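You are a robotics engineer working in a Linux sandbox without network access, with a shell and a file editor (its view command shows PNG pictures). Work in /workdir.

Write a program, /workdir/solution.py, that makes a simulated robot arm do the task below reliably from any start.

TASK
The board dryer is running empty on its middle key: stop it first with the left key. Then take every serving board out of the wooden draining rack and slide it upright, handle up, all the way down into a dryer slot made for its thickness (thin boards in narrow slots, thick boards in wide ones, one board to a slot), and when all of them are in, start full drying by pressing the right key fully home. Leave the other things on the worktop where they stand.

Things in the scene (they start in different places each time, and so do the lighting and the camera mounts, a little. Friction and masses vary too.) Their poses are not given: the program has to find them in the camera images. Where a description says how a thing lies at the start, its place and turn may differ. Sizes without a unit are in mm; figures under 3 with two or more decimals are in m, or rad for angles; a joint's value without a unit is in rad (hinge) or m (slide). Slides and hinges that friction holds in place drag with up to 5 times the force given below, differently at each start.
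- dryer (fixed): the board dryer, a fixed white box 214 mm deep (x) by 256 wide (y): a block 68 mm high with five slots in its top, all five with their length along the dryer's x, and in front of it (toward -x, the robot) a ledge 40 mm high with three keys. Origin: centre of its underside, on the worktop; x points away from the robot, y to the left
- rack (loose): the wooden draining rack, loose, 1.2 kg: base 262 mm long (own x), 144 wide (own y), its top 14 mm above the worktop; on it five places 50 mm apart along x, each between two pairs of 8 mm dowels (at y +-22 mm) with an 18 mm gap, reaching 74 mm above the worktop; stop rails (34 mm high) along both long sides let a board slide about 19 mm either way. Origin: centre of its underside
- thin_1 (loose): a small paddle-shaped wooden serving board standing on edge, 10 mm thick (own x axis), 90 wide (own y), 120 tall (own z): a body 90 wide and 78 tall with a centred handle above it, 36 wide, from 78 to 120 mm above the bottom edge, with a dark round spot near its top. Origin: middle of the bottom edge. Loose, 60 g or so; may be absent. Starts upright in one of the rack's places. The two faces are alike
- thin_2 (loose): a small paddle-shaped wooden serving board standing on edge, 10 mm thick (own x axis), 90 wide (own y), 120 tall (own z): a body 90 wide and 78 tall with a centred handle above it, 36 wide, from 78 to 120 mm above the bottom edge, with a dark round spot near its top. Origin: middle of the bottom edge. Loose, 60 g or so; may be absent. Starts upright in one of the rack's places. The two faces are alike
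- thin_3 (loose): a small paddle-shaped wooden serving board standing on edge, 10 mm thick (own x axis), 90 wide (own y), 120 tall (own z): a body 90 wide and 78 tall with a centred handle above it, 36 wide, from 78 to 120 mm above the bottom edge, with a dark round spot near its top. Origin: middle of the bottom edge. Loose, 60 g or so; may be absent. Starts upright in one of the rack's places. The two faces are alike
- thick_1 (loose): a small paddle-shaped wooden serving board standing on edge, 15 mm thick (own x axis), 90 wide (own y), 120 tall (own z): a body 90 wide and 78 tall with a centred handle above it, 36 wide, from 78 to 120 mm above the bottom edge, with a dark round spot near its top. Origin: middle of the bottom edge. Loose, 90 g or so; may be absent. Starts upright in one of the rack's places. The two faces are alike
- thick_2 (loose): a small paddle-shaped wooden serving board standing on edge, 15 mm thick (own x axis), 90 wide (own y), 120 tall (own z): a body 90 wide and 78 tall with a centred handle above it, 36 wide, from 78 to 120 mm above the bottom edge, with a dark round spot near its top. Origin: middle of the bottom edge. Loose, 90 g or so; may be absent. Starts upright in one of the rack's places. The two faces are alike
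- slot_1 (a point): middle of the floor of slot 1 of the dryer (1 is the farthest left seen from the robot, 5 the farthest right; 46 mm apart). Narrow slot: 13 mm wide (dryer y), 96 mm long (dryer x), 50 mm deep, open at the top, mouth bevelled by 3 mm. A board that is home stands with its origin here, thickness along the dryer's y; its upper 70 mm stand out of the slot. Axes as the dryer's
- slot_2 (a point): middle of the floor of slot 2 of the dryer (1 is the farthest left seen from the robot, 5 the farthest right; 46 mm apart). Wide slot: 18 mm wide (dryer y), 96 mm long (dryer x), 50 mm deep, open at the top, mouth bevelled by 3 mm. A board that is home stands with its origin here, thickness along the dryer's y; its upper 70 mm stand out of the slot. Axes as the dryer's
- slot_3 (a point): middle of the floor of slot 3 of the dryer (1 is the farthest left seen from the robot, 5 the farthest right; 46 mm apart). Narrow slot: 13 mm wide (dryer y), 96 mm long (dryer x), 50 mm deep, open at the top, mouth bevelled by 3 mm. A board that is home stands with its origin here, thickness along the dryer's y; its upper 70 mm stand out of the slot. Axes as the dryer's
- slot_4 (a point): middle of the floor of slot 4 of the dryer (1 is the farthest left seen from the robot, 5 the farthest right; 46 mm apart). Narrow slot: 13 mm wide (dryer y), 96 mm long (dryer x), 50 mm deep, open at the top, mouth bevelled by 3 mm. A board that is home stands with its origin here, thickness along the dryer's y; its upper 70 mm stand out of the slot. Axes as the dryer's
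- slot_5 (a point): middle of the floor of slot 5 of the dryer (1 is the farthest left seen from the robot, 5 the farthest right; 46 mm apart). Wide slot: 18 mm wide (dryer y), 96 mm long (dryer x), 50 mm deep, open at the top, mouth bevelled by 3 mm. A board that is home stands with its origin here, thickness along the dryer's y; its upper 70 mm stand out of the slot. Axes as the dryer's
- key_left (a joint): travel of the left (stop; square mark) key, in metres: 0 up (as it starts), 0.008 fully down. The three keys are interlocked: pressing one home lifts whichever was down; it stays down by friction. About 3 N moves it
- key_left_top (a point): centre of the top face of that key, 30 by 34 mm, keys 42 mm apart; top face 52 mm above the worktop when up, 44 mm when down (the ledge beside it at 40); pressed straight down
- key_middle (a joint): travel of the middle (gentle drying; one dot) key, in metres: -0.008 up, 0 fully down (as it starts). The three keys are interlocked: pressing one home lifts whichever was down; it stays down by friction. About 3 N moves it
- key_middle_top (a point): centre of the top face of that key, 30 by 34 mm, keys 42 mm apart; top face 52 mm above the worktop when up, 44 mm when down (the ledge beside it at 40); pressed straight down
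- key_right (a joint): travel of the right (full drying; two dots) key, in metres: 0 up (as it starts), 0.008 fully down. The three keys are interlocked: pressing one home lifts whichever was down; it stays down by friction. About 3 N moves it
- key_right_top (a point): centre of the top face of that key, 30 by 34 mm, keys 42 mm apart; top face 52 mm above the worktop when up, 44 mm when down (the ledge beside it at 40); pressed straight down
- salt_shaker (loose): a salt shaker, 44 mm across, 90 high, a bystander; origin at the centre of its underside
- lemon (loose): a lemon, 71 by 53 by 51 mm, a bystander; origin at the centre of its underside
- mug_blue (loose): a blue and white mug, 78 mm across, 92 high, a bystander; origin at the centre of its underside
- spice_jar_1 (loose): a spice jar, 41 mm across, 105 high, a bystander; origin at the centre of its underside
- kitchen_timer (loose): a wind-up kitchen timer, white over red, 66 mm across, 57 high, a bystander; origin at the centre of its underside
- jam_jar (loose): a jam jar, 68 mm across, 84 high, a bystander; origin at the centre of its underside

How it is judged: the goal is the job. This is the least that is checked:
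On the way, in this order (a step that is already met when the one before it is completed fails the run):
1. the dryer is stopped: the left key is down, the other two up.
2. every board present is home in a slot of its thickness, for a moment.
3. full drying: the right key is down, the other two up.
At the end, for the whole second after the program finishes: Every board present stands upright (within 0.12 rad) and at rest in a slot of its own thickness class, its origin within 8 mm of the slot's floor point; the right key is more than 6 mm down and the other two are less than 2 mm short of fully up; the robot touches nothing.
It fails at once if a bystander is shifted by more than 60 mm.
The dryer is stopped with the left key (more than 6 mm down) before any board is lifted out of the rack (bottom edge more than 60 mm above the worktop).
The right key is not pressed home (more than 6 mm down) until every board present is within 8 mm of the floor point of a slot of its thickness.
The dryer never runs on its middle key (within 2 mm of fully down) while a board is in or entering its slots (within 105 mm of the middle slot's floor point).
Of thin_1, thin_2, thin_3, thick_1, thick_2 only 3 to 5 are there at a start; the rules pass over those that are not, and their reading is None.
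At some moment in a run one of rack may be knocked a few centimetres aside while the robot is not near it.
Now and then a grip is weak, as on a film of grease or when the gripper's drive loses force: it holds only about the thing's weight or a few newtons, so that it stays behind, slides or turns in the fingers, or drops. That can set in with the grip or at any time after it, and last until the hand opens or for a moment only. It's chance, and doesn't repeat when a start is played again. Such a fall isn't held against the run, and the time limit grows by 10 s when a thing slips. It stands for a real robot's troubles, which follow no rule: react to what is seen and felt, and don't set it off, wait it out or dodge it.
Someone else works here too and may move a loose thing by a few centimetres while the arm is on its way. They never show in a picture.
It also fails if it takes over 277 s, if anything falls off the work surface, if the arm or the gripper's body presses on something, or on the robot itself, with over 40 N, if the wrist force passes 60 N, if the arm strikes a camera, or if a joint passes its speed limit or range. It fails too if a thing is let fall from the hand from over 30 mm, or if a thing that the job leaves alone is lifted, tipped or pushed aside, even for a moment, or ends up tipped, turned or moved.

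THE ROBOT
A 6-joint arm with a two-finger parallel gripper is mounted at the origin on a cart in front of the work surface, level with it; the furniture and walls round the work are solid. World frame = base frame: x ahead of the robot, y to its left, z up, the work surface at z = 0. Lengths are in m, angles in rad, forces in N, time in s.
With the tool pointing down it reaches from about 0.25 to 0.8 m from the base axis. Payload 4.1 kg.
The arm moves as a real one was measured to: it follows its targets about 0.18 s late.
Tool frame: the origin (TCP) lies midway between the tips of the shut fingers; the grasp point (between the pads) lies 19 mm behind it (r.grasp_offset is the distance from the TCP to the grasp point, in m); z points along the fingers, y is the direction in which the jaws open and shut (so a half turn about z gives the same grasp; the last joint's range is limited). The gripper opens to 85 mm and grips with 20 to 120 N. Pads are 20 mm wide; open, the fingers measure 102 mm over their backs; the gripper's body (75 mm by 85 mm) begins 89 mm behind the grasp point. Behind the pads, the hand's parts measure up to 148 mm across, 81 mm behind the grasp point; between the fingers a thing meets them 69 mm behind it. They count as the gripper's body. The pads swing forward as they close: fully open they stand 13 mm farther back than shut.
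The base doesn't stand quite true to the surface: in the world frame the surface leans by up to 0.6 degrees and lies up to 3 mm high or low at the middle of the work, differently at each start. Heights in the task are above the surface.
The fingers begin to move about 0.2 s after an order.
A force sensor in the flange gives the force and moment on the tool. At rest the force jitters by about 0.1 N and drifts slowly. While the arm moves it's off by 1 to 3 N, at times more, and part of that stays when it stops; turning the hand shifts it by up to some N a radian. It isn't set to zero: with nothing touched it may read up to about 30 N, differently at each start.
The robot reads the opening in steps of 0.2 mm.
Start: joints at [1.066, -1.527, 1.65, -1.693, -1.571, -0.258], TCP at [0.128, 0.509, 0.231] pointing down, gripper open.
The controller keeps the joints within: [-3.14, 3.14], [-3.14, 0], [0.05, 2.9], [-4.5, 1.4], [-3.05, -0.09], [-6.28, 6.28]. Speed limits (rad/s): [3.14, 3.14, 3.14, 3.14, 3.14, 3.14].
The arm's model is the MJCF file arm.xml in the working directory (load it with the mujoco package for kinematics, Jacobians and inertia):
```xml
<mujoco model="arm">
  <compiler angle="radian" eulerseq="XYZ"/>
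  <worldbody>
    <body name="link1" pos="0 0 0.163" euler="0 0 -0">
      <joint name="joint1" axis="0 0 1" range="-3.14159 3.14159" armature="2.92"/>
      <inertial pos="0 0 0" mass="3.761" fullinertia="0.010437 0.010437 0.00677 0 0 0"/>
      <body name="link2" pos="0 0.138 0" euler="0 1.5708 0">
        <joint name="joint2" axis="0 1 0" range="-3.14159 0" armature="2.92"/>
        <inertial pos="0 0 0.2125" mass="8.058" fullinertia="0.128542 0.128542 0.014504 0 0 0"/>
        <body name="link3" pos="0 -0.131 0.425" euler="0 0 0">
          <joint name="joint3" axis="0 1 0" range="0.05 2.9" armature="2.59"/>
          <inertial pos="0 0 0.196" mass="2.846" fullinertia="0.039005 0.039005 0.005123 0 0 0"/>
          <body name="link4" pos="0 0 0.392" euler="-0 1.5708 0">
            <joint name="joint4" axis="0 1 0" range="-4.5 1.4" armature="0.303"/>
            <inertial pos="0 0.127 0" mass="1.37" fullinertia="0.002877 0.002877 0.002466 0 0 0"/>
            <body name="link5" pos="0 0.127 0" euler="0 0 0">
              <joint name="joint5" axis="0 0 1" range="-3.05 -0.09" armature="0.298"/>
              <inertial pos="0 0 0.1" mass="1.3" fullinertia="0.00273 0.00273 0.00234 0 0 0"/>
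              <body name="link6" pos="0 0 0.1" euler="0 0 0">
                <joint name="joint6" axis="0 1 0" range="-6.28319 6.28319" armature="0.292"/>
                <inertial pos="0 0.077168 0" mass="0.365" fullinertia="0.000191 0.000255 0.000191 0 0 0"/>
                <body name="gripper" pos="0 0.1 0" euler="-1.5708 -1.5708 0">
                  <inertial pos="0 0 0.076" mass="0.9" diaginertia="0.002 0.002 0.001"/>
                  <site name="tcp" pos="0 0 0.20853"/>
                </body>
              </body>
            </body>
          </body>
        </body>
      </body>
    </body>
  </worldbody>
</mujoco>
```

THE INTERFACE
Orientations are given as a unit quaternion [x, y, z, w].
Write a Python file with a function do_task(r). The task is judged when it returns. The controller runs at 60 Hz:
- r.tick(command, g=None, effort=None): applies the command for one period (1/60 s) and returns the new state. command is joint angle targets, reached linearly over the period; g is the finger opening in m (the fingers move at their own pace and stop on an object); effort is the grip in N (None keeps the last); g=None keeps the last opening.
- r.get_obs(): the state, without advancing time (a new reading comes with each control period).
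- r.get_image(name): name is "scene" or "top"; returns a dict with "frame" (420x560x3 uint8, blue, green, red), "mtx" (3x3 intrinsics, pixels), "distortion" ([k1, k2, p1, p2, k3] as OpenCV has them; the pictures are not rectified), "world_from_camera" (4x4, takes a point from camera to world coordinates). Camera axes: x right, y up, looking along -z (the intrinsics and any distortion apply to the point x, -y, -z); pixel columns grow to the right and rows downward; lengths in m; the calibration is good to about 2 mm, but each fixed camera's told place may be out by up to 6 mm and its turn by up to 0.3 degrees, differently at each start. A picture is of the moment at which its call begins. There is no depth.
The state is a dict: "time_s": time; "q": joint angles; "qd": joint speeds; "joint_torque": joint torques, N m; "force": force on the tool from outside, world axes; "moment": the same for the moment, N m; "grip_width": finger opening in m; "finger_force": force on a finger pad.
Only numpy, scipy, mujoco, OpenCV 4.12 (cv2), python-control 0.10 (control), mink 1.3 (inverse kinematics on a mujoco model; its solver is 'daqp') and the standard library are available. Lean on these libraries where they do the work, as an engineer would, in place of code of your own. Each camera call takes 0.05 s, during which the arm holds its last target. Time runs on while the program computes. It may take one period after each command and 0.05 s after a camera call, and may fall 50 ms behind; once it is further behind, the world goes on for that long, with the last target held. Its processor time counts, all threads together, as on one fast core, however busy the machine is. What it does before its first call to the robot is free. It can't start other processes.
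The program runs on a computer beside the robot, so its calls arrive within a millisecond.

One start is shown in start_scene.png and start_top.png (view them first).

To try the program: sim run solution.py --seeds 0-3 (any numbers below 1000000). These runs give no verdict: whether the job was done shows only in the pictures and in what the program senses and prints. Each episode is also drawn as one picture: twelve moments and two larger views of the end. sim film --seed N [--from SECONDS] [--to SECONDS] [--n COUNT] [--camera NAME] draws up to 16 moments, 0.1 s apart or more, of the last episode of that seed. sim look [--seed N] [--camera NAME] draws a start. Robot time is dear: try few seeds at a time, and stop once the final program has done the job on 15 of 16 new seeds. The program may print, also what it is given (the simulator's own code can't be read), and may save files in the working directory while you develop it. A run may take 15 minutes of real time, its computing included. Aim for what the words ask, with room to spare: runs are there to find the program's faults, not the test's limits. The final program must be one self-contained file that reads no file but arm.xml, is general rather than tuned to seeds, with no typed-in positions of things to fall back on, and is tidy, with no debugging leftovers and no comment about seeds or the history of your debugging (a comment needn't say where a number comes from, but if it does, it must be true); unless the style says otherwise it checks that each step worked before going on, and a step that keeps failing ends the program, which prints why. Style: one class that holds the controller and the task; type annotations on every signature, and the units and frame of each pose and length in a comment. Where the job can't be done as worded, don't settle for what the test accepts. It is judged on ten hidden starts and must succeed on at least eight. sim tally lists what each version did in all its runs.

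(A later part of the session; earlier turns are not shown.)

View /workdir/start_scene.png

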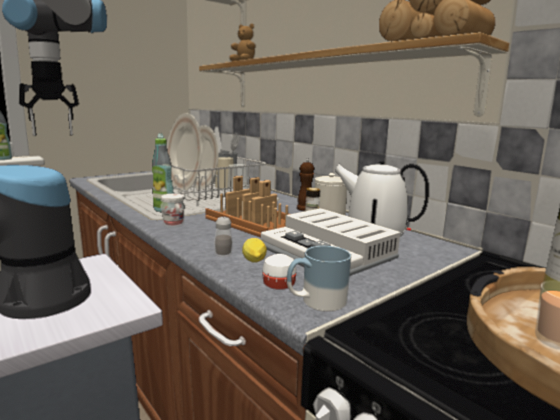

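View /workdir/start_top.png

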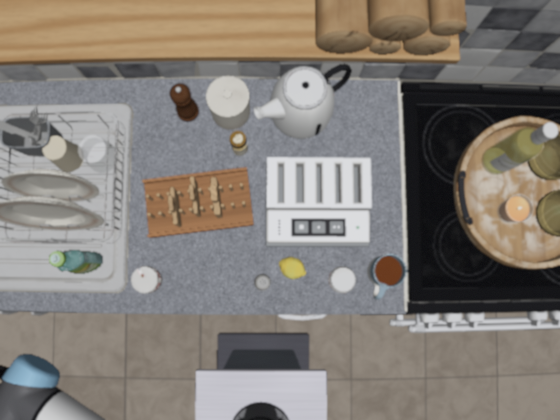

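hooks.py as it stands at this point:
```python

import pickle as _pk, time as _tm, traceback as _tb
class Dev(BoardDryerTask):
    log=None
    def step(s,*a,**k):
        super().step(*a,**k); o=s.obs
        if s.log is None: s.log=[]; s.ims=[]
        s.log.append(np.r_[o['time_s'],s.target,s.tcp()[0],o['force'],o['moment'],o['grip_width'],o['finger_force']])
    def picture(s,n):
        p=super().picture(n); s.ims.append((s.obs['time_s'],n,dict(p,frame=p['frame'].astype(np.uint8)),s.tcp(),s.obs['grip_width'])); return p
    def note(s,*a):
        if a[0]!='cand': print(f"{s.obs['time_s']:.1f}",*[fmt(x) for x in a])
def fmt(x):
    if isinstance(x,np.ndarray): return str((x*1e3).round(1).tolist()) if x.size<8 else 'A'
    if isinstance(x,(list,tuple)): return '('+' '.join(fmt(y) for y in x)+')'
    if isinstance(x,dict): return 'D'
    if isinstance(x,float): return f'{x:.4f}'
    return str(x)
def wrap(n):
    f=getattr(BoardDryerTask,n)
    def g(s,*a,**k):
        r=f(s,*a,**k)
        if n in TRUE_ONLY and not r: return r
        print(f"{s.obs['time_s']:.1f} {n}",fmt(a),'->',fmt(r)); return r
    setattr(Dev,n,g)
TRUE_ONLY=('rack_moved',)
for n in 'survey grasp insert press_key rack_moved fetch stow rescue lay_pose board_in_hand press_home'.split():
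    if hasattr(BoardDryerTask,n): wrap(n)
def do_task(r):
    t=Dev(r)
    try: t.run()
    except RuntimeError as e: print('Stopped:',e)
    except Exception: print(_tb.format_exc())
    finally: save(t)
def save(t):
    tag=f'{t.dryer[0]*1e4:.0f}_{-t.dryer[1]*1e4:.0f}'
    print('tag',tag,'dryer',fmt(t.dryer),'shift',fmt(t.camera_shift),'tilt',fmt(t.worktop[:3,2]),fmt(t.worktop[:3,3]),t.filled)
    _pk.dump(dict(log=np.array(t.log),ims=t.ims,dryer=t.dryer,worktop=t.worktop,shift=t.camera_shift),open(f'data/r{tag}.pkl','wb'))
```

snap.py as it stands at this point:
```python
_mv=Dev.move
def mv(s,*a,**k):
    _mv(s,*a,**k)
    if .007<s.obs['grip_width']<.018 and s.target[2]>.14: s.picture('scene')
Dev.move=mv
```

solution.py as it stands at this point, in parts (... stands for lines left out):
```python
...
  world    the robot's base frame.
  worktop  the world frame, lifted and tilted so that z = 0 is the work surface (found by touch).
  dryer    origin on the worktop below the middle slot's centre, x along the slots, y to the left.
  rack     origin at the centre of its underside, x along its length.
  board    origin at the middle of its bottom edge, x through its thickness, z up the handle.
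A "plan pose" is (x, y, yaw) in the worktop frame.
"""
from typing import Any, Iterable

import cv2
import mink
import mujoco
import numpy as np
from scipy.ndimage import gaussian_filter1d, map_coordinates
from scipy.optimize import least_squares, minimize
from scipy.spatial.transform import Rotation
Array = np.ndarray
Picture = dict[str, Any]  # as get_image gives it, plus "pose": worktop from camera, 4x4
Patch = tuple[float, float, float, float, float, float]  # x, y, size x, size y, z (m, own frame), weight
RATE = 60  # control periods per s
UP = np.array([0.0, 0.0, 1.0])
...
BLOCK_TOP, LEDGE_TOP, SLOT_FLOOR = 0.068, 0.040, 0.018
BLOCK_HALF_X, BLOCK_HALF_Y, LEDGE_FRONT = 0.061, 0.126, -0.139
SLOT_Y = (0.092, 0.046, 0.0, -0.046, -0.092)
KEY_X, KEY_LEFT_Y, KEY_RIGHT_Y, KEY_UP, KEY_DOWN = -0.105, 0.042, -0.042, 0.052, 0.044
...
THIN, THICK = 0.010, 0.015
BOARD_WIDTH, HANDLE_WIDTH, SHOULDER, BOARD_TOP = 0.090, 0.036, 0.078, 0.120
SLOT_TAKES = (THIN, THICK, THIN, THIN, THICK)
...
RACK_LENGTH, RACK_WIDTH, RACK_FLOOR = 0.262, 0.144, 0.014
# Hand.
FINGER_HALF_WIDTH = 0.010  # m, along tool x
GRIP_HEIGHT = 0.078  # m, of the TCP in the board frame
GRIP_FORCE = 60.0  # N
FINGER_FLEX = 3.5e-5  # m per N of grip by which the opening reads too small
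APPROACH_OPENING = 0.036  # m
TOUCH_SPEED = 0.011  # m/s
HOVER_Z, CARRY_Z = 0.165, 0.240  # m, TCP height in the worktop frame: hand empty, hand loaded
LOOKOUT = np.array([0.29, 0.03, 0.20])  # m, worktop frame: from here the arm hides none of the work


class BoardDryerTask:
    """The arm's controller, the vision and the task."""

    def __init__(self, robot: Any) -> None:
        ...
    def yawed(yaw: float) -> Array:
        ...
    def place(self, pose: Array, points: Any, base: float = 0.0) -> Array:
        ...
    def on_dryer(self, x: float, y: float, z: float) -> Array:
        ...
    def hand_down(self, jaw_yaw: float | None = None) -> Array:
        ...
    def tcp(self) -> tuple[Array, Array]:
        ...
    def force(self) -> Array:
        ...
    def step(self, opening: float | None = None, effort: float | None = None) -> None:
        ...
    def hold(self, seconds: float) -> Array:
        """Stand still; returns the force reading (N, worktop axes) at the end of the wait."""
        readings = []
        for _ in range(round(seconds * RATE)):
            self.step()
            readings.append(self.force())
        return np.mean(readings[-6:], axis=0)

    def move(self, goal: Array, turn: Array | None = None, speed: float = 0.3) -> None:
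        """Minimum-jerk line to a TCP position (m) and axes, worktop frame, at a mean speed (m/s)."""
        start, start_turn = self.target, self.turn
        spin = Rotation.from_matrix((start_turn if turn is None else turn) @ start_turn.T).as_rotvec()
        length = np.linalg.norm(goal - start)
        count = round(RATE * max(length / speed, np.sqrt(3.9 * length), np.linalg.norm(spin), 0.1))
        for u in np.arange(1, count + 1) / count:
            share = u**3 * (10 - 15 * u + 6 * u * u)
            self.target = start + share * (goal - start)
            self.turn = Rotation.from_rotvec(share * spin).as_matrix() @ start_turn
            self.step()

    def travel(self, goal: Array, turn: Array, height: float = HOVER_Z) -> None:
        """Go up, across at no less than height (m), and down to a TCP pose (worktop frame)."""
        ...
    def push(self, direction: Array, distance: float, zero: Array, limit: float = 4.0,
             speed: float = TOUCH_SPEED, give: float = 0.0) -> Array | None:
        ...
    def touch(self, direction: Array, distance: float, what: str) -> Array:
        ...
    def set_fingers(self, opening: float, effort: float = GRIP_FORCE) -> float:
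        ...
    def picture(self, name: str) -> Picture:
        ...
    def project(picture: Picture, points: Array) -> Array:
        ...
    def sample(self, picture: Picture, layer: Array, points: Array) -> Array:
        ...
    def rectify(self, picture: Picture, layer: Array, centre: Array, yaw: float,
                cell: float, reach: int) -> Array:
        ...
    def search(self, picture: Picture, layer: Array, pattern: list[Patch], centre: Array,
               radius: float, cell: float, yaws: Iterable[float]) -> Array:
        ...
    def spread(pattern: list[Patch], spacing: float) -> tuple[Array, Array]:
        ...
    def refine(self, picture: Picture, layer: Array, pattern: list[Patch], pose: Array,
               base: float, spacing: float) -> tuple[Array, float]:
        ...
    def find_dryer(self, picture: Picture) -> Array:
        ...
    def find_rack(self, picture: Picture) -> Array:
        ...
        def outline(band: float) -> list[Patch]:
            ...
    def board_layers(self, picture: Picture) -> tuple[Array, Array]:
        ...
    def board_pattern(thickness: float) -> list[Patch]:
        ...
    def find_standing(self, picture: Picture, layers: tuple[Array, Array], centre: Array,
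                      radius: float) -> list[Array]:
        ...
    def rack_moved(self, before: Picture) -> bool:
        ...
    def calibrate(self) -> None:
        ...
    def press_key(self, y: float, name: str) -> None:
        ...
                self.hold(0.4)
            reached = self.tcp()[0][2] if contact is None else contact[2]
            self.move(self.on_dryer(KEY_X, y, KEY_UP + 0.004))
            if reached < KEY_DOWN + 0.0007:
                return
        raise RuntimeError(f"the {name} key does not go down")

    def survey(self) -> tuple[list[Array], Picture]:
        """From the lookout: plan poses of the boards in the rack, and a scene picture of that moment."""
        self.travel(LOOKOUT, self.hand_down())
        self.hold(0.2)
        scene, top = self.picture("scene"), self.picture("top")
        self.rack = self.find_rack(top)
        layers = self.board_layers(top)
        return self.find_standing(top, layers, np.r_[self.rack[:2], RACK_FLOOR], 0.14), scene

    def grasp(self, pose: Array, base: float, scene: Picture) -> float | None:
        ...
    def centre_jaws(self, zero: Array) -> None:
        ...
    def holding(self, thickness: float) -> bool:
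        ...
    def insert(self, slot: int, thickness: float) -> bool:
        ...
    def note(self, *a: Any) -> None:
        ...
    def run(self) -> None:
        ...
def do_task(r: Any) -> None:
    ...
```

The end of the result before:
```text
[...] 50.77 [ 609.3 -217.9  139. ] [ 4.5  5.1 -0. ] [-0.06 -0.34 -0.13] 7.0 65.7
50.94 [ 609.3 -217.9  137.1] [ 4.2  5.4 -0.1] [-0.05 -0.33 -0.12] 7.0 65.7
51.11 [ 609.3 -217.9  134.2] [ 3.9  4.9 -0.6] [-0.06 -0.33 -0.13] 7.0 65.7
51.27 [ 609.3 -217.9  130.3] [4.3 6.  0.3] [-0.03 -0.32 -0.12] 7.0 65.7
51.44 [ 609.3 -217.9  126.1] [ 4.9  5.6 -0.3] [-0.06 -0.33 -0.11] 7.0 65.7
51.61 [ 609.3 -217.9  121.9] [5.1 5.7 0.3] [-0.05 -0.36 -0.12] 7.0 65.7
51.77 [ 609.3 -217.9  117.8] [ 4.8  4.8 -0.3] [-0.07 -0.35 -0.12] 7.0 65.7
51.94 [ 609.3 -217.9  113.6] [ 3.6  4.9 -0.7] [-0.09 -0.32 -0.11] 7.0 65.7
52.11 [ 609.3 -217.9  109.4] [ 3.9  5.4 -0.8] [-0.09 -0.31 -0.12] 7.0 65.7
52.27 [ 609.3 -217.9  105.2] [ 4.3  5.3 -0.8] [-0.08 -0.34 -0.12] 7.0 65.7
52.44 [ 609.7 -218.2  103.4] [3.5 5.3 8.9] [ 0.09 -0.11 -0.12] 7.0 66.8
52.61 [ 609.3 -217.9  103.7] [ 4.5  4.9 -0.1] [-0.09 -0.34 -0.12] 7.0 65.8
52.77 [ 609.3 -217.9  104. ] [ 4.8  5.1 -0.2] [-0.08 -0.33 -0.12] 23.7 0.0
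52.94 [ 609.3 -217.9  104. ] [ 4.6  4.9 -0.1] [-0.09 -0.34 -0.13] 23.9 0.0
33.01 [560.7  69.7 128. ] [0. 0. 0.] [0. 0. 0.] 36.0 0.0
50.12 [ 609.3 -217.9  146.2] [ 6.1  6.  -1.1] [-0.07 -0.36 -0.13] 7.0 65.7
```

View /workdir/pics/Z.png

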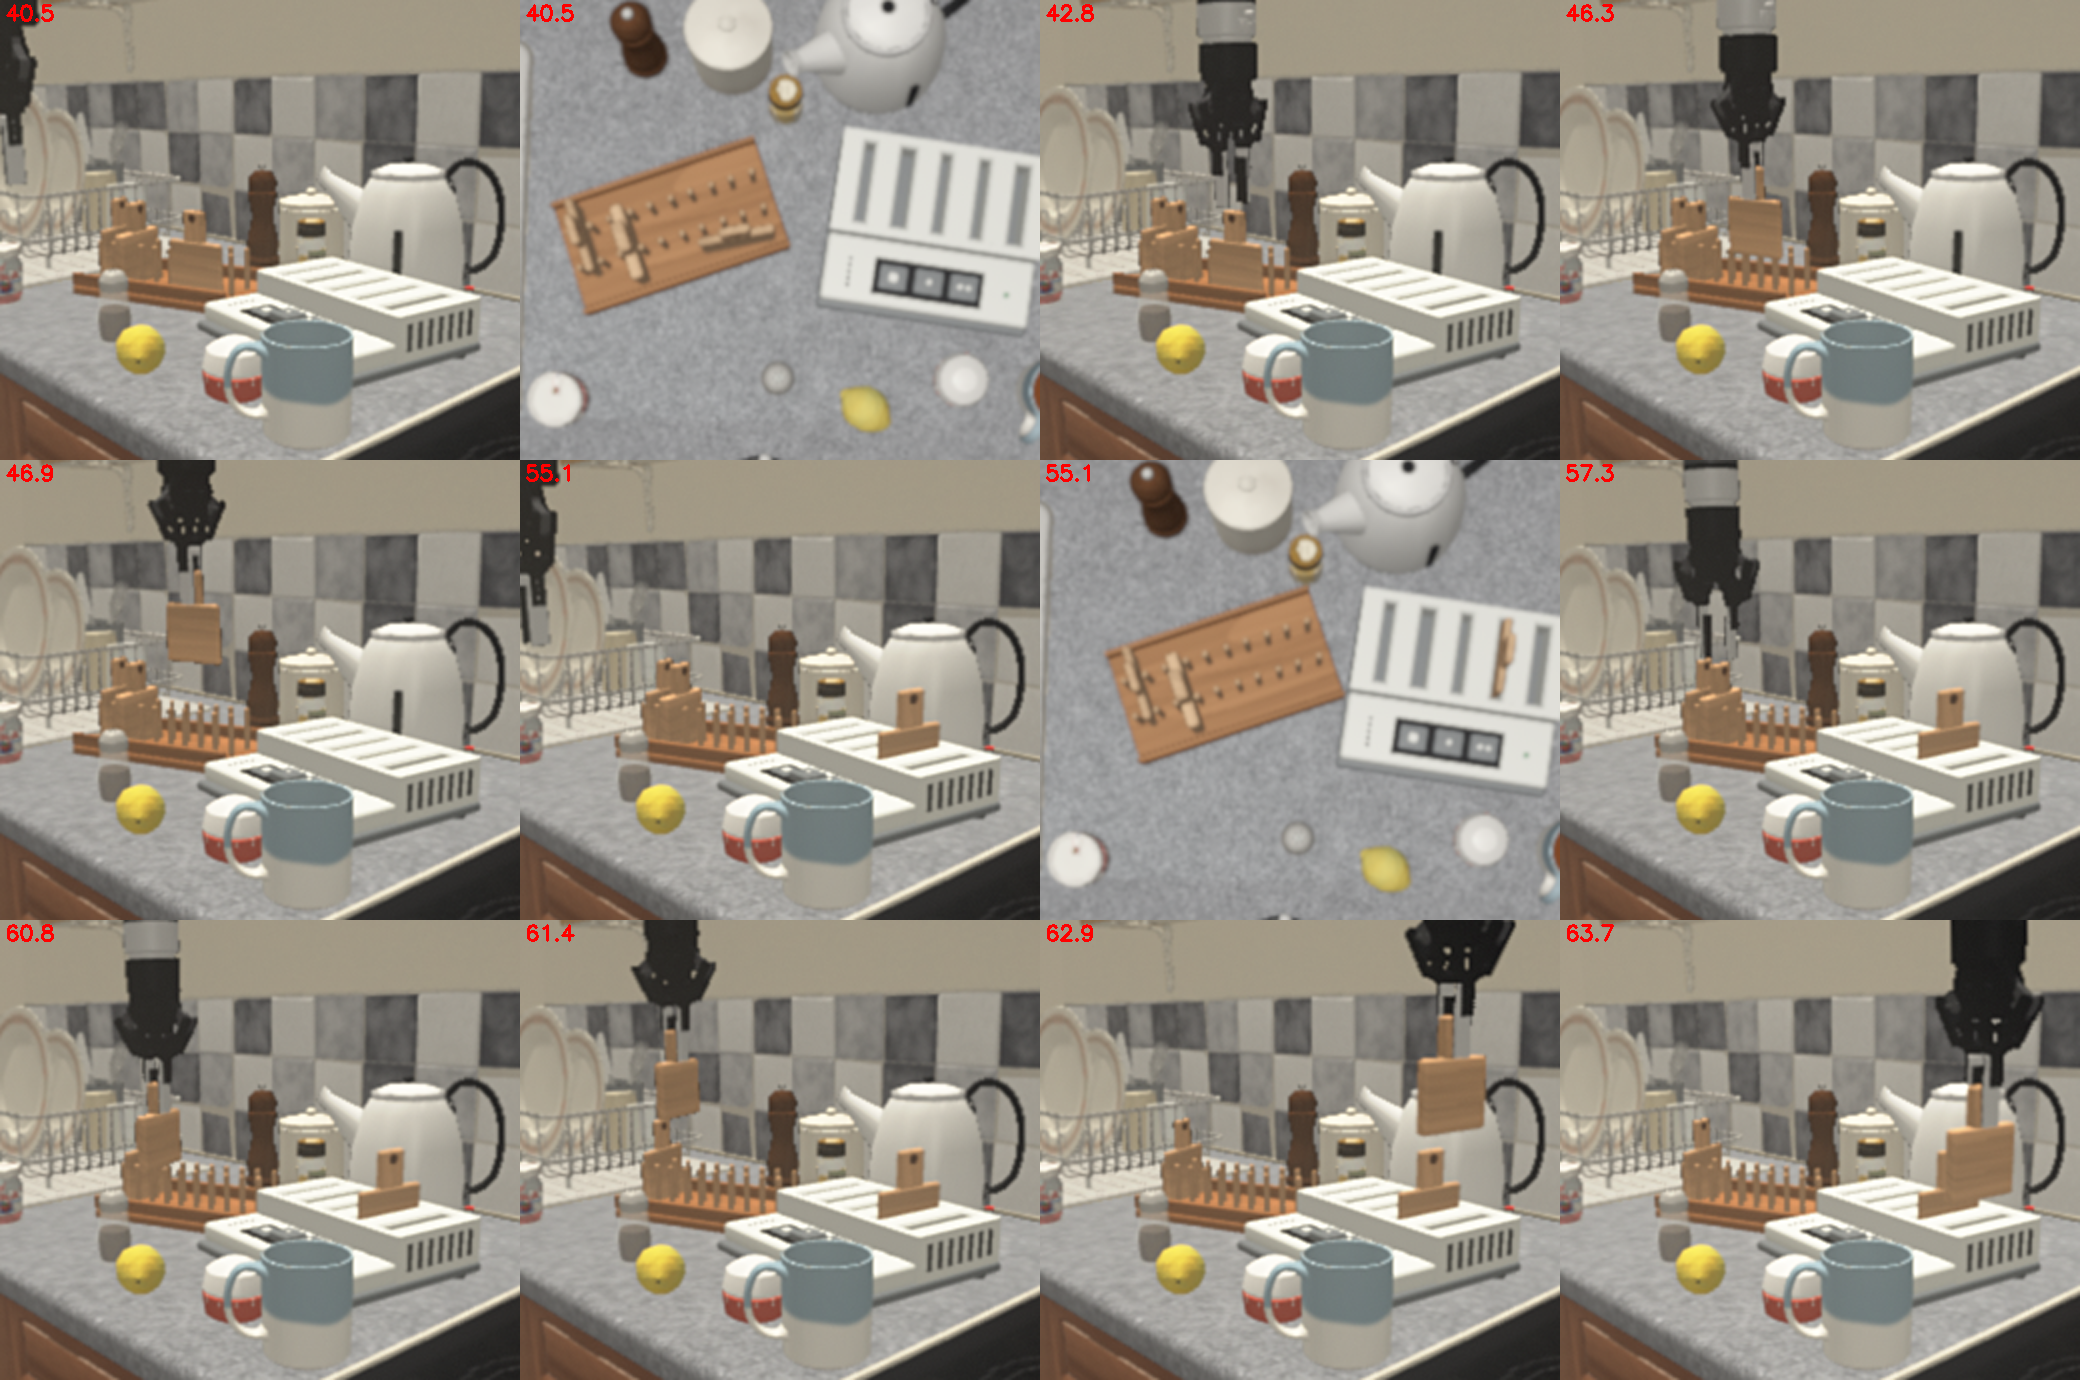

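```bash
cd /workdir; python - <<'E'
s=open('solution.py').read()
s=s.replace("from typing import Any, Iterable","from typing import Any, Callable, Iterable")
s=s.replace('''    def move(self, goal: Array, turn: Array | None = None, speed: float = 0.3) -> None:
        """Minimum-jerk line to a TCP position (m) and axes, worktop frame, at a mean speed (m/s)."""
''','''    def move(self, goal: Array, turn: Array | None = None, speed: float = 0.3,
             keep_on: Callable[[], bool] | None = None) -> bool:
        """Minimum-jerk line to a TCP position (m) and axes, worktop frame, at a mean speed (m/s).

        Returns False if it was broken off because keep_on no longer held.
        """
''')
s=s.replace('''@ start_turn
            self.step()
''','''@ start_turn
            self.step()
            if keep_on is not None and not keep_on():
                return False
        return True
''')
i=s.index("    def survey("); 
s=s[:i]+'''    def survey(self) -> tuple[list[Standing], Picture]:
        """From the lookout: the upright boards not yet home, and a scene picture of that moment."""
        self.travel(LOOKOUT, self.hand_down(), self.clear_height)
        self.hold(0.2)
        scene, top = self.picture("scene"), self.picture("top")
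        self.rack = self.find_rack(top)
        layers = self.board_layers(top)
        boards = [(pose, RACK_FLOOR) for pose in self.find_standing(top, layers, np.r_[self.rack[:2], RACK_FLOOR], 0.14)]
        return boards, scene

    def grasp(self, pose: Array, base: float, scene: Picture) -> float | None:
        """Grip the handle of the board at a plan pose and height (m); returns its thickness (m) or None."""
        self.step(APPROACH_OPENING, GRIP_FORCE)
        self.travel(np.r_[pose[:2], base + BOARD_TOP + 0.006], self.hand_down(pose[2]), max(HOVER_Z, base + 0.14))
        zero = self.hold(0.35)
        if self.rack_moved(scene):
            return None
        if (self.push(-UP, 0.014, zero, 5.0, 0.016) is not None
                or self.push(-UP, self.target[2] - base - GRIP_HEIGHT, zero, 7.0, 0.04) is not None):
            return None
        zero = self.hold(0.4)
        self.set_fingers(0.0)
        for thickness in (THIN, THICK):
            if abs(self.gripped() - thickness) < 0.002:
                self.centre_jaws(zero)
                return thickness
        self.set_fingers(APPROACH_OPENING)
        return None

    def centre_jaws(self, zero: Array) -> None:
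        """Yield along the jaws until the gripped board no longer presses sideways."""
        jaw = self.turn[:, 1]
        for _ in range(RATE):
            load = (self.force() - zero) @ jaw
            if abs(load) < 1.5:
                return
            self.target = self.target + jaw * 0.0005 * np.clip(load, -10, 10) / RATE
            self.step()

    def gripped(self) -> float:
        """Size (m) of what is between the fingers."""
        return self.obs["grip_width"] + FINGER_FLEX * self.obs["finger_force"]

    def holding(self) -> bool:
        """Whether a board still keeps the fingers apart."""
        return self.gripped() > THIN / 2

    def firm(self) -> bool:
        """Whether a board is held with a fair share of the ordered force."""
        return self.holding() and self.obs["finger_force"] > GRIP_FORCE / 4

    def lift(self) -> bool:
        """Draw the gripped board straight up; if the grip gives way, put it back and let go."""
        start = self.target
        if self.move(np.r_[start[:2], CARRY_Z], speed=0.13, keep_on=self.firm):
            return True
        self.target = self.tcp()[0]
        zero = self.hold(0.3)
        if self.holding():
            self.push(-UP, self.target[2] - start[2], zero, 6.0, 0.025, give=0.0005)
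        self.set_fingers(APPROACH_OPENING)
        return False

    def lower(self, base: float) -> float | None:
        """Lower the board until it stands on something, expected at height base (m).

        Returns how much higher (m) than expected the hand then is, or None if it felt nothing.
        """
        zero = self.hold(0.3)
        for level, speed in ((BLOCK_TOP + 0.004, 0.03), (BLOCK_TOP - 0.006, 0.014), (base + 0.003, 0.025),
                             (base - 0.005, 0.014)):
            if level >= base - 0.005 and self.holding():
                contact = self.push(-UP, self.target[2] - GRIP_HEIGHT - level, zero, 8.0, speed, give=0.0005)
                if contact is not None:
                    return contact[2] - GRIP_HEIGHT - base
        return None

    def seated(self, slot: int) -> bool:
        """Feel with the shut fingers whether a handle's top is as high as that of a board home in the slot."""
        self.travel(self.on_dryer(0.0, SLOT_Y[slot], BLOCK_TOP + BOARD_TOP + 0.008), self.hand_down(), 0.2)
        self.set_fingers(0.0)
        contact = self.push(-UP, 0.065, self.hold(0.1), 5.0, 0.014)
        return contact is not None and abs(contact[2] - SLOT_FLOOR - BOARD_TOP) < 0.003

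    def stow(self, slot: int, thickness: float) -> bool:
        """Carry the lifted board to a slot and lower it to the floor; returns whether it is home."""
        if not self.move(self.on_dryer(0.0, SLOT_Y[slot], CARRY_Z), self.hand_down(), keep_on=self.holding):
            return False
        self.hold(0.1)
        self.move(self.on_dryer(0.0, SLOT_Y[slot], BLOCK_TOP + BOARD_TOP + 0.004))
        excess = self.lower(SLOT_FLOOR)
        self.note("excess", excess)
        self.set_fingers(thickness + 0.014)
        return (excess is not None and abs(excess) < 0.002) or self.seated(slot)

    def note(self, *a: Any) -> None:
        pass

    def run(self) -> None:
        """Do the whole job; raises RuntimeError if a step keeps failing."""
        self.calibrate()
        self.press_key(KEY_LEFT_Y, "left")
        total = 0
        for _ in range(10):
            boards, scene = self.survey()
            total = max(total, len(boards) + len(self.filled))
            if len(boards) + len(self.filled) < total:
                raise RuntimeError("a board is lost")
            if not boards:
                break
            pose, base = min(boards, key=lambda b: np.linalg.norm(b[0][:2] - self.dryer[:2]))
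            thickness = self.grasp(pose, base, scene)
            if thickness is None:
                continue
            slot = max(s for s in range(5) if SLOT_TAKES[s] == thickness and s not in self.filled)
            if self.lift() and self.stow(slot, thickness):
                self.filled.add(slot)
        else:
            raise RuntimeError("boards left")
        self.press_key(KEY_RIGHT_Y, "right")
        self.move(np.r_[self.target[:2], HOVER_Z])
        self.hold(0.4)


def do_task(r: Any) -> None:
    """Entry point."""
    try:
        BoardDryerTask(r).run()
    except RuntimeError as error:
        print(f"Stopped: {error}")
'''
s=s.replace("RATE = 60","Standing = tuple[Array, float]  # an upright board: plan pose, height of its bottom edge (m, worktop frame)\n\nRATE = 60")
s=s.replace("self.clear_height","HOVER_Z").replace("0.165, 0.240","0.165, 0.255")
open('solution.py','w').write(s)
s=open('hooks.py').read()
s=s.replace("'survey grasp insert","'lift seated grasp insert")
s=s.replace("    _pk.dump","""    l=np.array(t.log); w=l[:,13]+3.5e-5*l[:,14]; k=np.nonzero((l[1:,14]<40)&(l[:-1,14]>=40))[0]
    for i in k:
        seg=l[i:i+240]; ww=w[i:i+240]
        if ww[:12].max()<w[i]+.002 and w[i]>.005: print('  WEAK t',round(l[i,0],2),'z',round(l[i,6]*1e3),'ff',seg[:60:4,14].round().astype(int).tolist(),'lost after',(seg[ww<.005,0][:1]-l[i,0]).round(2))
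    _pk.dump""")
open('hooks.py','w').write(s)
E
sed -i 's/    _mv(s,\*a,\*\*k)/    r=_mv(s,*a,**k)/; s/^Dev.move=mv/    return r\nDev.move=mv/' snap.py
cat solution.py hooks.py snap.py > dev.py; sim run dev.py --seeds 2-9 | grep -v 'press_key\|lift () -> True\|drawn'
```

```text
seed 2: ran (106.59 s, 2.01 s of it while the program computed)
  peaks (forces smoothed over 0.04 s; joint_speed as a share of its limit): {'wrist_N': 18.21, 'joint_speed': 0.81}; upsets: ['rack knocked at 46.6 s']
  printed:
    35.1 grasp ([579.8, 178.3, 61.1] 0.0140 D) -> 0.0150
    43.2 excess 0.0000
    43.8 stow (4 0.0150) -> True
    48.6 rack_moved (D) -> True
    48.6 grasp ([629.3, 182.0, 61.3] 0.0140 D) -> None
    56.2 grasp ([656.2, 161.3, 56.9] 0.0140 D) -> 0.0100
    64.3 excess -0.0001
    64.9 stow (3 0.0100) -> True
    72.3 grasp ([508.3, 157.1, 56.4] 0.0140 D) -> 0.0100
    80.5 excess -0.0001
    81.0 stow (2 0.0100) -> True
    88.4 grasp ([458.9, 142.5, 71.2] 0.0140 D) -> 0.0100
    96.5 excess 0.0000
    97.0 stow (0 0.0100) -> True
    tag 6032_1270 dryer [603.2, -127.0, 34.0] shift [-7.3, -1.2, 0.0] tilt [-3.5, -6.4, 1000.0] [0.2, 0.3, -2.3] {0, 2, 3, 4}
seed 3: ran (106.72 s, 2.04 s of it while the program computed)
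  peaks (forces smoothed over 0.04 s; joint_speed as a share of its limit): {'wrist_N': 18.38, 'joint_speed': 0.69}; upsets: ['rack knocked at 38.5 s']
  printed:
    35.6 grasp ([422.2, 78.9, 920.9] 0.0140 D) -> 0.0150
    43.5 excess 0.0001
    44.0 stow (4 0.0150) -> True
    50.9 grasp ([428.9, 109.1, 922.3] 0.0140 D) -> 0.0150
    51.8 lift () -> False
    58.1 grasp ([428.9, 109.3, 931.4] 0.0140 D) -> 0.0150
    65.7 excess 0.0000
    66.2 stow (1 0.0150) -> True
    73.0 grasp ([452.4, 154.3, 927.5] 0.0140 D) -> 0.0100
    80.9 excess -0.0001
    81.4 stow (3 0.0100) -> True
    88.5 grasp ([502.3, 242.4, 919.2] 0.0140 D) -> 0.0100
    96.5 excess -0.0001
    97.0 stow (2 0.0100) -> True
    tag 5929_1785 dryer [592.9, -178.5, -105.7] shift [-2.6, 5.5, 0.0] tilt [-12.3, -2.5, 999.9] [0.7, 0.1, -8.8] {1, 2, 3, 4}
      WEAK t 50.92 z 92 ff [50, 6, 4, 4, 4, 4, 4, 4, 4, 0, 0, 0, 0, 0, 0] lost after []
seed 4: ran (122.51 s, 2.14 s of it while the program computed)
  peaks (forces smoothed over 0.04 s; joint_speed as a share of its limit): {'wrist_N': 19.62, 'joint_speed': 0.7}
  printed:
    35.7 grasp ([440.7, 79.6, 672.3] 0.0140 D) -> 0.0150
    43.6 excess -0.0001
    44.1 stow (4 0.0150) -> True
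    51.1 grasp ([475.3, 115.9, 679.9] 0.0140 D) -> 0.0150
    58.7 excess -0.0001
    59.2 stow (1 0.0150) -> True
    66.1 grasp ([512.1, 149.8, 665.5] 0.0140 D) -> 0.0100
    67.1 lift () -> False
    73.8 grasp ([513.1, 150.4, 660.6] 0.0140 D) -> 0.0100
    81.6 excess -0.0002
    82.2 stow (3 0.0100) -> True
    89.3 grasp ([550.9, 180.8, 665.1] 0.0140 D) -> 0.0100
    97.0 excess -0.0003
    97.5 stow (2 0.0100) -> True
    104.7 grasp ([597.1, 202.0, 669.7] 0.0140 D) -> 0.0100
    112.3 excess -0.0002
    112.8 stow (0 0.0100) -> True
    tag 6275_1589 dryer [627.5, -158.9, -40.5] shift [4.2, -4.0, 0.0] tilt [3.6, 2.6, 1000.0] [-0.2, -0.1, 4.8] {0, 1, 2, 3, 4}
      WEAK t 66.2 z 92 ff [51, 5, 2, 2, 2, 2, 2, 2, 2, 0, 0, 0, 0, 0, 0] lost after []
seed 5: ran (86.16 s, 1.91 s of it while the program computed)
  peaks (forces smoothed over 0.04 s; joint_speed as a share of its limit): {'wrist_N': 19.07, 'joint_speed': 0.8}; upsets: ['rack knocked at 22.5 s']
  printed:
    36.3 grasp ([579.4, 149.8, 280.4] 0.0140 D) -> 0.0100
    44.1 excess -0.0001
    44.7 stow (3 0.0100) -> True
    52.0 grasp ([629.1, 162.8, 281.4] 0.0140 D) -> 0.0100
    59.8 excess -0.0001
    60.3 stow (2 0.0100) -> True
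    67.5 grasp ([480.5, 142.2, 280.7] 0.0140 D) -> 0.0150
    75.4 excess 0.0000
    75.9 stow (4 0.0150) -> True
    tag 6246_1424 dryer [624.6, -142.4, -63.6] shift [-0.8, 0.2, 0.0] tilt [-2.0, -8.0, 1000.0] [0.1, 0.4, -1.8] {2, 3, 4}
seed 6: ran (136.53 s, 2.38 s of it while the program computed)
  peaks (forces smoothed over 0.04 s; joint_speed as a share of its limit): {'wrist_N': 17.06, 'joint_speed': 0.69}; upsets: ['rack knocked at 8.5 s']
  printed:
    35.2 grasp ([606.0, 99.1, -993.7] 0.0140 D) -> 0.0100
    42.9 excess 0.0001
    43.4 stow (3 0.0100) -> True
    50.5 grasp ([580.4, 141.6, -982.4] 0.0140 D) -> 0.0100
    58.2 excess -0.0001
    58.7 stow (2 0.0100) -> True
    65.7 grasp ([548.7, 180.8, -989.8] 0.0140 D) -> 0.0150
    66.7 lift () -> False
    73.8 grasp ([547.6, 182.1, -983.8] 0.0140 D) -> 0.0150
    74.7 lift () -> False
    81.7 grasp ([547.3, 182.6, -985.2] 0.0140 D) -> 0.0150
    89.8 excess 0.0000
    90.3 stow (4 0.0150) -> True
    97.5 grasp ([523.8, 225.1, -994.8] 0.0140 D) -> 0.0150
    105.3 excess None
    111.9 seated (1) -> True
    111.9 stow (1 0.0150) -> True
    118.6 grasp ([485.9, 259.8, -991.5] 0.0140 D) -> 0.0100
    126.3 excess -0.0002
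    126.8 stow (0 0.0100) -> True
    tag 6118_1642 dryer [611.8, -164.2, -37.3] shift [-1.4, 0.9, 0.0] tilt [5.2, -1.2, 1000.0] [-0.3, 0.1, 5.3] {0, 1, 2, 3, 4}
      WEAK t 65.79 z 92 ff [61, 6, 5, 5, 5, 5, 5, 5, 5, 0, 0, 0, 0, 0, 0] lost after []
      WEAK t 73.7 z 92 ff [50, 5, 3, 2, 2, 2, 2, 2, 2, 2, 2, 0, 0, 0, 0] lost after []
      WEAK t 98.44 z 214 ff [61, 23, 21, 21, 21, 21, 21, 21, 21, 21, 21, 21, 21, 21, 21] lost after []
seed 7: ran (84.29 s, 1.72 s of it while the program computed)
  peaks (forces smoothed over 0.04 s; joint_speed as a share of its limit): {'wrist_N': 20.63, 'joint_speed': 0.69}; upsets: ['rack knocked at 13.5 s']
  printed:
    35.2 grasp ([473.9, 76.1, -1556.7] 0.0140 D) -> 0.0100
    42.8 excess -0.0001
    43.4 stow (3 0.0100) -> True
    50.3 grasp ([479.2, 178.0, -1584.6] 0.0140 D) -> 0.0150
    58.3 excess -0.0002
    58.8 stow (4 0.0150) -> True
    66.0 grasp ([469.0, 225.4, -1564.5] 0.0140 D) -> 0.0100
    73.9 excess -0.0003
    74.4 stow (2 0.0100) -> True
    tag 6153_1387 dryer [615.3, -138.7, -82.3] shift [-1.1, 0.7, 0.0] tilt [-6.8, -7.1, 1000.0] [0.4, 0.4, -2.1] {2, 3, 4}
seed 8: ran (105.86 s, 1.91 s of it while the program computed)
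  peaks (forces smoothed over 0.04 s; joint_speed as a share of its limit): {'wrist_N': 21.54, 'joint_speed': 0.81}; upsets: ['rack knocked at 27.0 s']
  printed:
    35.5 grasp ([494.6, 147.1, 563.2] 0.0140 D) -> 0.0150
    43.3 excess -0.0002
    43.8 stow (4 0.0150) -> True
    51.1 grasp ([532.5, 183.2, 558.4] 0.0140 D) -> 0.0100
    58.9 excess -0.0002
    59.4 stow (3 0.0100) -> True
    66.6 grasp ([581.0, 199.4, 558.3] 0.0140 D) -> 0.0150
    74.4 excess -0.0002
    74.9 stow (1 0.0150) -> True
    82.0 grasp ([622.9, 225.5, 556.0] 0.0140 D) -> 0.0100
    89.5 excess 0.0039
    96.2 seated (2) -> True
    96.2 stow (2 0.0100) -> True
    tag 6196_992 dryer [619.6, -99.2, 207.5] shift [-2.0, 4.0, 0.0] tilt [1.5, 1.9, 1000.0] [-0.1, -0.1, 0.5] {1, 2, 3, 4}
      WEAK t 83.45 z 254 ff [51, 6, 4, 66, 66, 66, 66, 66, 66, 66, 66, 66, 66, 66, 66] lost after []
seed 9: ran (106.38 s, 2.6 s of it while the program computed)
  peaks (forces smoothed over 0.04 s; joint_speed as a share of its limit): {'wrist_N': 17.43, 'joint_speed': 0.69}; upsets: ['rack knocked at 45.4 s']
  printed:
    34.4 grasp ([528.4, 63.7, 1111.7] 0.0140 D) -> 0.0100
    42.0 excess -0.0000
    42.6 stow (3 0.0100) -> True
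    47.0 rack_moved (D) -> True
    47.0 grasp ([541.1, 113.2, 1102.5] 0.0140 D) -> None
    50.8 rack_moved (D) -> True
    50.8 grasp ([516.3, 89.2, 1101.3] 0.0140 D) -> None
    57.2 grasp ([514.0, 85.3, 1094.7] 0.0140 D) -> 0.0100
    64.8 excess -0.0001
    65.3 stow (2 0.0100) -> True
    72.4 grasp ([541.0, 130.4, 1099.7] 0.0140 D) -> 0.0100
    79.9 excess -0.0001
    80.4 stow (0 0.0100) -> True
    87.5 grasp ([580.9, 222.3, 1108.4] 0.0140 D) -> 0.0150
    95.7 excess -0.0002
    96.2 stow (4 0.0150) -> True
    tag 6283_1618 dryer [628.3, -161.8, 83.9] shift [-7.5, -1.1, 0.0] tilt [4.7, 4.5, 1000.0] [-0.2, -0.2, 1.7] {0, 2, 3, 4}
8 run
```

```bash
cd /workdir; cat > drop.py <<'E'
import mujoco,numpy as np,pickle,collections
from scipy.spatial.transform import Rotation as Ro
rng=np.random.default_rng(0)
def board(n,p,a,t): return f'<body name="{n}" pos="{p[0]} {p[1]} {p[2]}" euler="0 0 {a}"><freejoint/><geom type="box" size="{t/2} .045 .039" pos="0 0 .039" density="700"/><geom type="box" size="{t/2} .018 .021" pos="0 0 .099" density="700"/></body>'
SY=(.092,.046,0,-.046,-.092);ST=(.01,.015,.01,.01,.015)
res=[]
for it in range(300):
    D=np.array([rng.uniform(.57,.63),rng.uniform(-.19,-.11),rng.uniform(-.15,.15)]); K=np.array([rng.uniform(.5,.56),rng.uniform(.17,.21),rng.normal(0,.5)])
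    Rz=lambda a:Ro.from_euler('z',a).as_matrix()
    g='';e=[.126]+[y+s*(t+.003)/2 for y,t in zip(SY,ST) for s in(1,-1)]+[-.126]
    for i in range(0,12,2): g+=f'<geom name="d{i}" type="box" size=".061 {(e[i]-e[i+1])/2} .034" pos="0 {(e[i]+e[i+1])/2} .034"/>'
    g+='<geom name="da" type="box" size=".061 .126 .009" pos="0 0 .009"/><geom name="db" type="box" size=".0065 .126 .034" pos=".0545 0 .034"/><geom name="dc" type="box" size=".0065 .126 .034" pos="-.0545 0 .034"/><geom name="l" type="box" size=".039 .126 .02" pos="-.1 0 .02"/><geom name="lk" type="box" size=".015 .04 .026" pos="-.105 -.02 .026"/>'
    r='<geom name="r" type="box" size=".131 .072 .007" pos="0 0 .007"/>'+''.join(f'<geom name="r{s}" type="box" size=".131 .004 .01" pos="0 {s*.068} .024"/>' for s in(1,-1))
    r+=''.join(f'<geom name="w{i}{s}{u}" type="cylinder" size=".004 .03" pos="{i*.05+s*.013} {u*.022} .044"/>' for i in range(-2,3) for s in(1,-1) for u in(1,-1))
    n=rng.integers(3,6); ts=rng.permutation(ST)[:n]; pl=[np.r_[K[:2],.014]+Rz(K[2])@[i*.05,rng.uniform(-.015,.015),0] for i in rng.permutation(5)[:n]-2]; pl.sort(key=lambda p:np.linalg.norm(p[:2]-D[:2])); k=rng.integers(n); free=[4,3,2,1,0]; b=''
    for j in range(n):
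        if j<=k: s=[x for x in free if ST[x]==ts[j]][0]; free.remove(s); q=np.r_[D[:2],.018]+Rz(D[2])@[0,SY[s],0]
        if j<k: b+=board(f'o{j}',q,D[2]+np.pi/2,ts[j])
        elif j>k: b+=board(f'o{j}',pl[j],K[2],ts[j])
        else:
            u=rng.uniform(0,1); sh=u**3*(10-15*u+6*u*u); L=(q-pl[j])*[1,1,0]; v=L/np.linalg.norm(L)*.3*30*u*u*(1-u)**2; da=(D[2]+np.pi/2-K[2]+np.pi/2)%np.pi-np.pi/2
            p=pl[j]+sh*L; p[2]=.135; me=board('me',p,K[2]+sh*da,ts[j])
    m=mujoco.MjModel.from_xml_string(f'<mujoco><compiler angle="radian"/><option timestep=".001" cone="elliptic"/><default><geom friction=".5" solref=".005 1"/></default><worldbody><geom name="t" type="plane" size="2 2 1"/>{me}{b}<body pos="{D[0]} {D[1]} 0" euler="0 0 {D[2]}">{g}</body><body pos="{K[0]} {K[1]} 0" euler="0 0 {K[2]}">{r}</body></worldbody></mujoco>')
    d=mujoco.MjData(m); d.qvel[:3]=v; d.qvel[2]=-.3; mujoco.mj_step(m,d,2500)
    R=d.xmat[1].reshape(3,3); mine=set(np.nonzero(m.geom_bodyid==1)[0]); c=''.join(sorted({(m.geom(x).name or 'o')[0] for cc in d.contact for x in cc.geom if set(cc.geom)&mine and x not in mine}))
    tilt=np.degrees(np.arccos(abs(R[2,0]))); kind='flat' if tilt<8 else 'slope<40' if tilt<40 else 'steep' if tilt<80 else 'upright' if R[2,2]>.97 else 'edge'
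    res.append((kind,c,round(sh,2),round(np.degrees(np.arcsin(R[2,2]))),round(np.degrees(np.arcsin(abs(R[2,1])))),d.qpos.copy(),D,K,ts[k]))
for k,v in collections.Counter((r[0],r[1]) for r in res).most_common(): 
    x=[r for r in res if r[:2]==k]; print(k,v,'path',np.percentile([r[2] for r in x],[10,50,90]).round(2),'handle elev',[r[3] for r in x[:9]],'roll',[r[4] for r in x[:9]])
pickle.dump(res,open('data/drops.pk','wb'))
E
python drop.py
```

```text
/workdir/drop.py:27: RuntimeWarning: invalid value encountered in arcsin
  res.append((kind,c,round(sh,2),round(np.degrees(np.arcsin(R[2,2]))),round(np.degrees(np.arcsin(abs(R[2,1])))),d.qpos.copy(),D,K,ts[k]))
Traceback (most recent call last):
  File "/workdir/drop.py", line 27, in <module>
    res.append((kind,c,round(sh,2),round(np.degrees(np.arcsin(R[2,2]))),round(np.degrees(np.arcsin(abs(R[2,1])))),d.qpos.copy(),D,K,ts[k]))
                                   ~~~~~^^^^^^^^^^^^^^^^^^^^^^^^^^^^^^^
ValueError: cannot convert float NaN to integer
```

```bash
cd /workdir; sed -i 's/R=d.xmat\[1\].reshape(3,3);/R=d.xmat[1].reshape(3,3).clip(-1,1);/' drop.py; python drop.py
```

```text
('flat', 'd') 46 path [0.49 0.71 0.97] handle elev [0, 0, 0, 0, 0, 0, 0, 0, 0] roll [0, 0, 0, 0, 0, 0, 0, 0, 0]
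('upright', 'd') 43 path [0.95 1.   1.  ] handle elev [90, 90, 90, 90, 90, 90, 90, 90, 90] roll [0, 0, 0, 0, 0, 0, 0, 0, 0]
('upright', 'r') 33 path [0.   0.   0.01] handle elev [90, 90, 90, 90, 90, 90, 90, 90, 90] roll [0, 0, 0, 0, 0, 0, 0, 0, 0]
('steep', 'do') 31 path [0.73 0.89 0.95] handle elev [60, 62, 61, 65, 65, 65, 64, 40, 53] roll [0, 0, 0, 0, 0, 0, 0, 7, 0]
('steep', 'dt') 26 path [0.18 0.36 0.94] handle elev [72, -56, 47, -45, 45, 70, 47, -55, 45] roll [0, 0, 0, 0, 0, 0, 0, 0, 0]
('flat', 't') 23 path [0.06 0.15 0.38] handle elev [0, 0, 0, 0, 0, 0, 0, 0, 0] roll [0, 0, 0, 0, 0, 0, 0, 0, 0]
('slope<40', 'rt') 13 path [0.03 0.3  0.41] handle elev [24, 16, 16, 0, -13, 15, -2, 0, -11] roll [0, 17, 20, 32, 29, 23, 24, 23, 17]
('slope<40', 'do') 12 path [0.61 0.71 0.87] handle elev [17, 15, 39, 16, 18, 38, 14, 20, 38] roll [0, 0, 4, 0, 0, 0, 0, 0, 0]
('upright', 't') 12 path [0.15 0.22 0.27] handle elev [90, 90, 90, 90, 90, 90, 90, 90, 90] roll [0, 0, 0, 0, 0, 0, 0, 0, 0]
('slope<40', 'lt') 8 path [0.13 0.28 0.46] handle elev [29, -28, 24, -20, 28, 0, 23, 19] roll [0, 0, 0, 21, 0, 31, 0, 15]
('slope<40', 'dl') 6 path [0.29 0.47 0.58] handle elev [-7, -11, -7, -5, -11, -9] roll [13, 16, 13, 16, 19, 12]
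('edge', 't') 6 path [0.05 0.06 0.1 ] handle elev [0, 0, 0, 0, 0, 0] roll [90, 90, 90, 90, 90, 90]
('steep', 'ow') 4 path [0.01 0.02 0.03] handle elev [53, 58, 52, 47] roll [0, 0, 0, 8]
('edge', 'r') 4 path [0.05 0.06 0.15] handle elev [73, 74, 71, 74] roll [17, 16, 19, 16]
('slope<40', 'dt') 4 path [0.09 0.28 0.77] handle elev [-40, 32, 36, 36] roll [0, 19, 0, 0]
('flat', 'do') 4 path [0.68 0.75 0.84] handle elev [0, 0, 0, 0] roll [0, 0, 0, 0]
('upright', 'w') 3 path [0.02 0.02 0.02] handle elev [90, 90, 90] roll [0, 0, 0]
('slope<40', 'rtw') 2 path [0.26 0.26 0.27] handle elev [26, 37] roll [5, 5]
('slope<40', 'ow') 2 path [0.02 0.02 0.03] handle elev [24, 23] roll [0, 0]
('edge', 'lt') 2 path [0.13 0.19 0.25] handle elev [9, 9] roll [81, 81]
('steep', 'rw') 2 path [0.05 0.06 0.06] handle elev [57, 0] roll [24, 42]
('steep', 'drt') 1 path [0.39 0.39 0.39] handle elev [34] roll [39]
('slope<40', 'dr') 1 path [0.35 0.35 0.35] handle elev [17] roll [22]
('slope<40', 'lr') 1 path [0.08 0.08 0.08] handle elev [12] roll [31]
('steep', 'dlo') 1 path [0.44 0.44 0.44] handle elev [35] roll [33]
('edge', 'dr') 1 path [0.14 0.14 0.14] handle elev [64] roll [25]
('slope<40', 'dlt') 1 path [0.16 0.16 0.16] handle elev [16] roll [31]
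('slope<40', 'dlr') 1 path [0.2 0.2 0.2] handle elev [28] roll [17]
('slope<40', 'tw') 1 path [0.08 0.08 0.08] handle elev [-40] roll [0]
('upright', 'dt') 1 path [0.35 0.35 0.35] handle elev [83] roll [0]
('flat', 'rt') 1 path [0.57 0.57 0.57] handle elev [-6] roll [2]
('flat', 'w') 1 path [0.02 0.02 0.02] handle elev [0] roll [0]
('edge', 'rw') 1 path [0.08 0.08 0.08] handle elev [71] roll [17]
('steep', 'tw') 1 path [0.02 0.02 0.02] handle elev [-44] roll [0]
('edge', 'rt') 1 path [0.07 0.07 0.07] handle elev [-40] roll [50]
```

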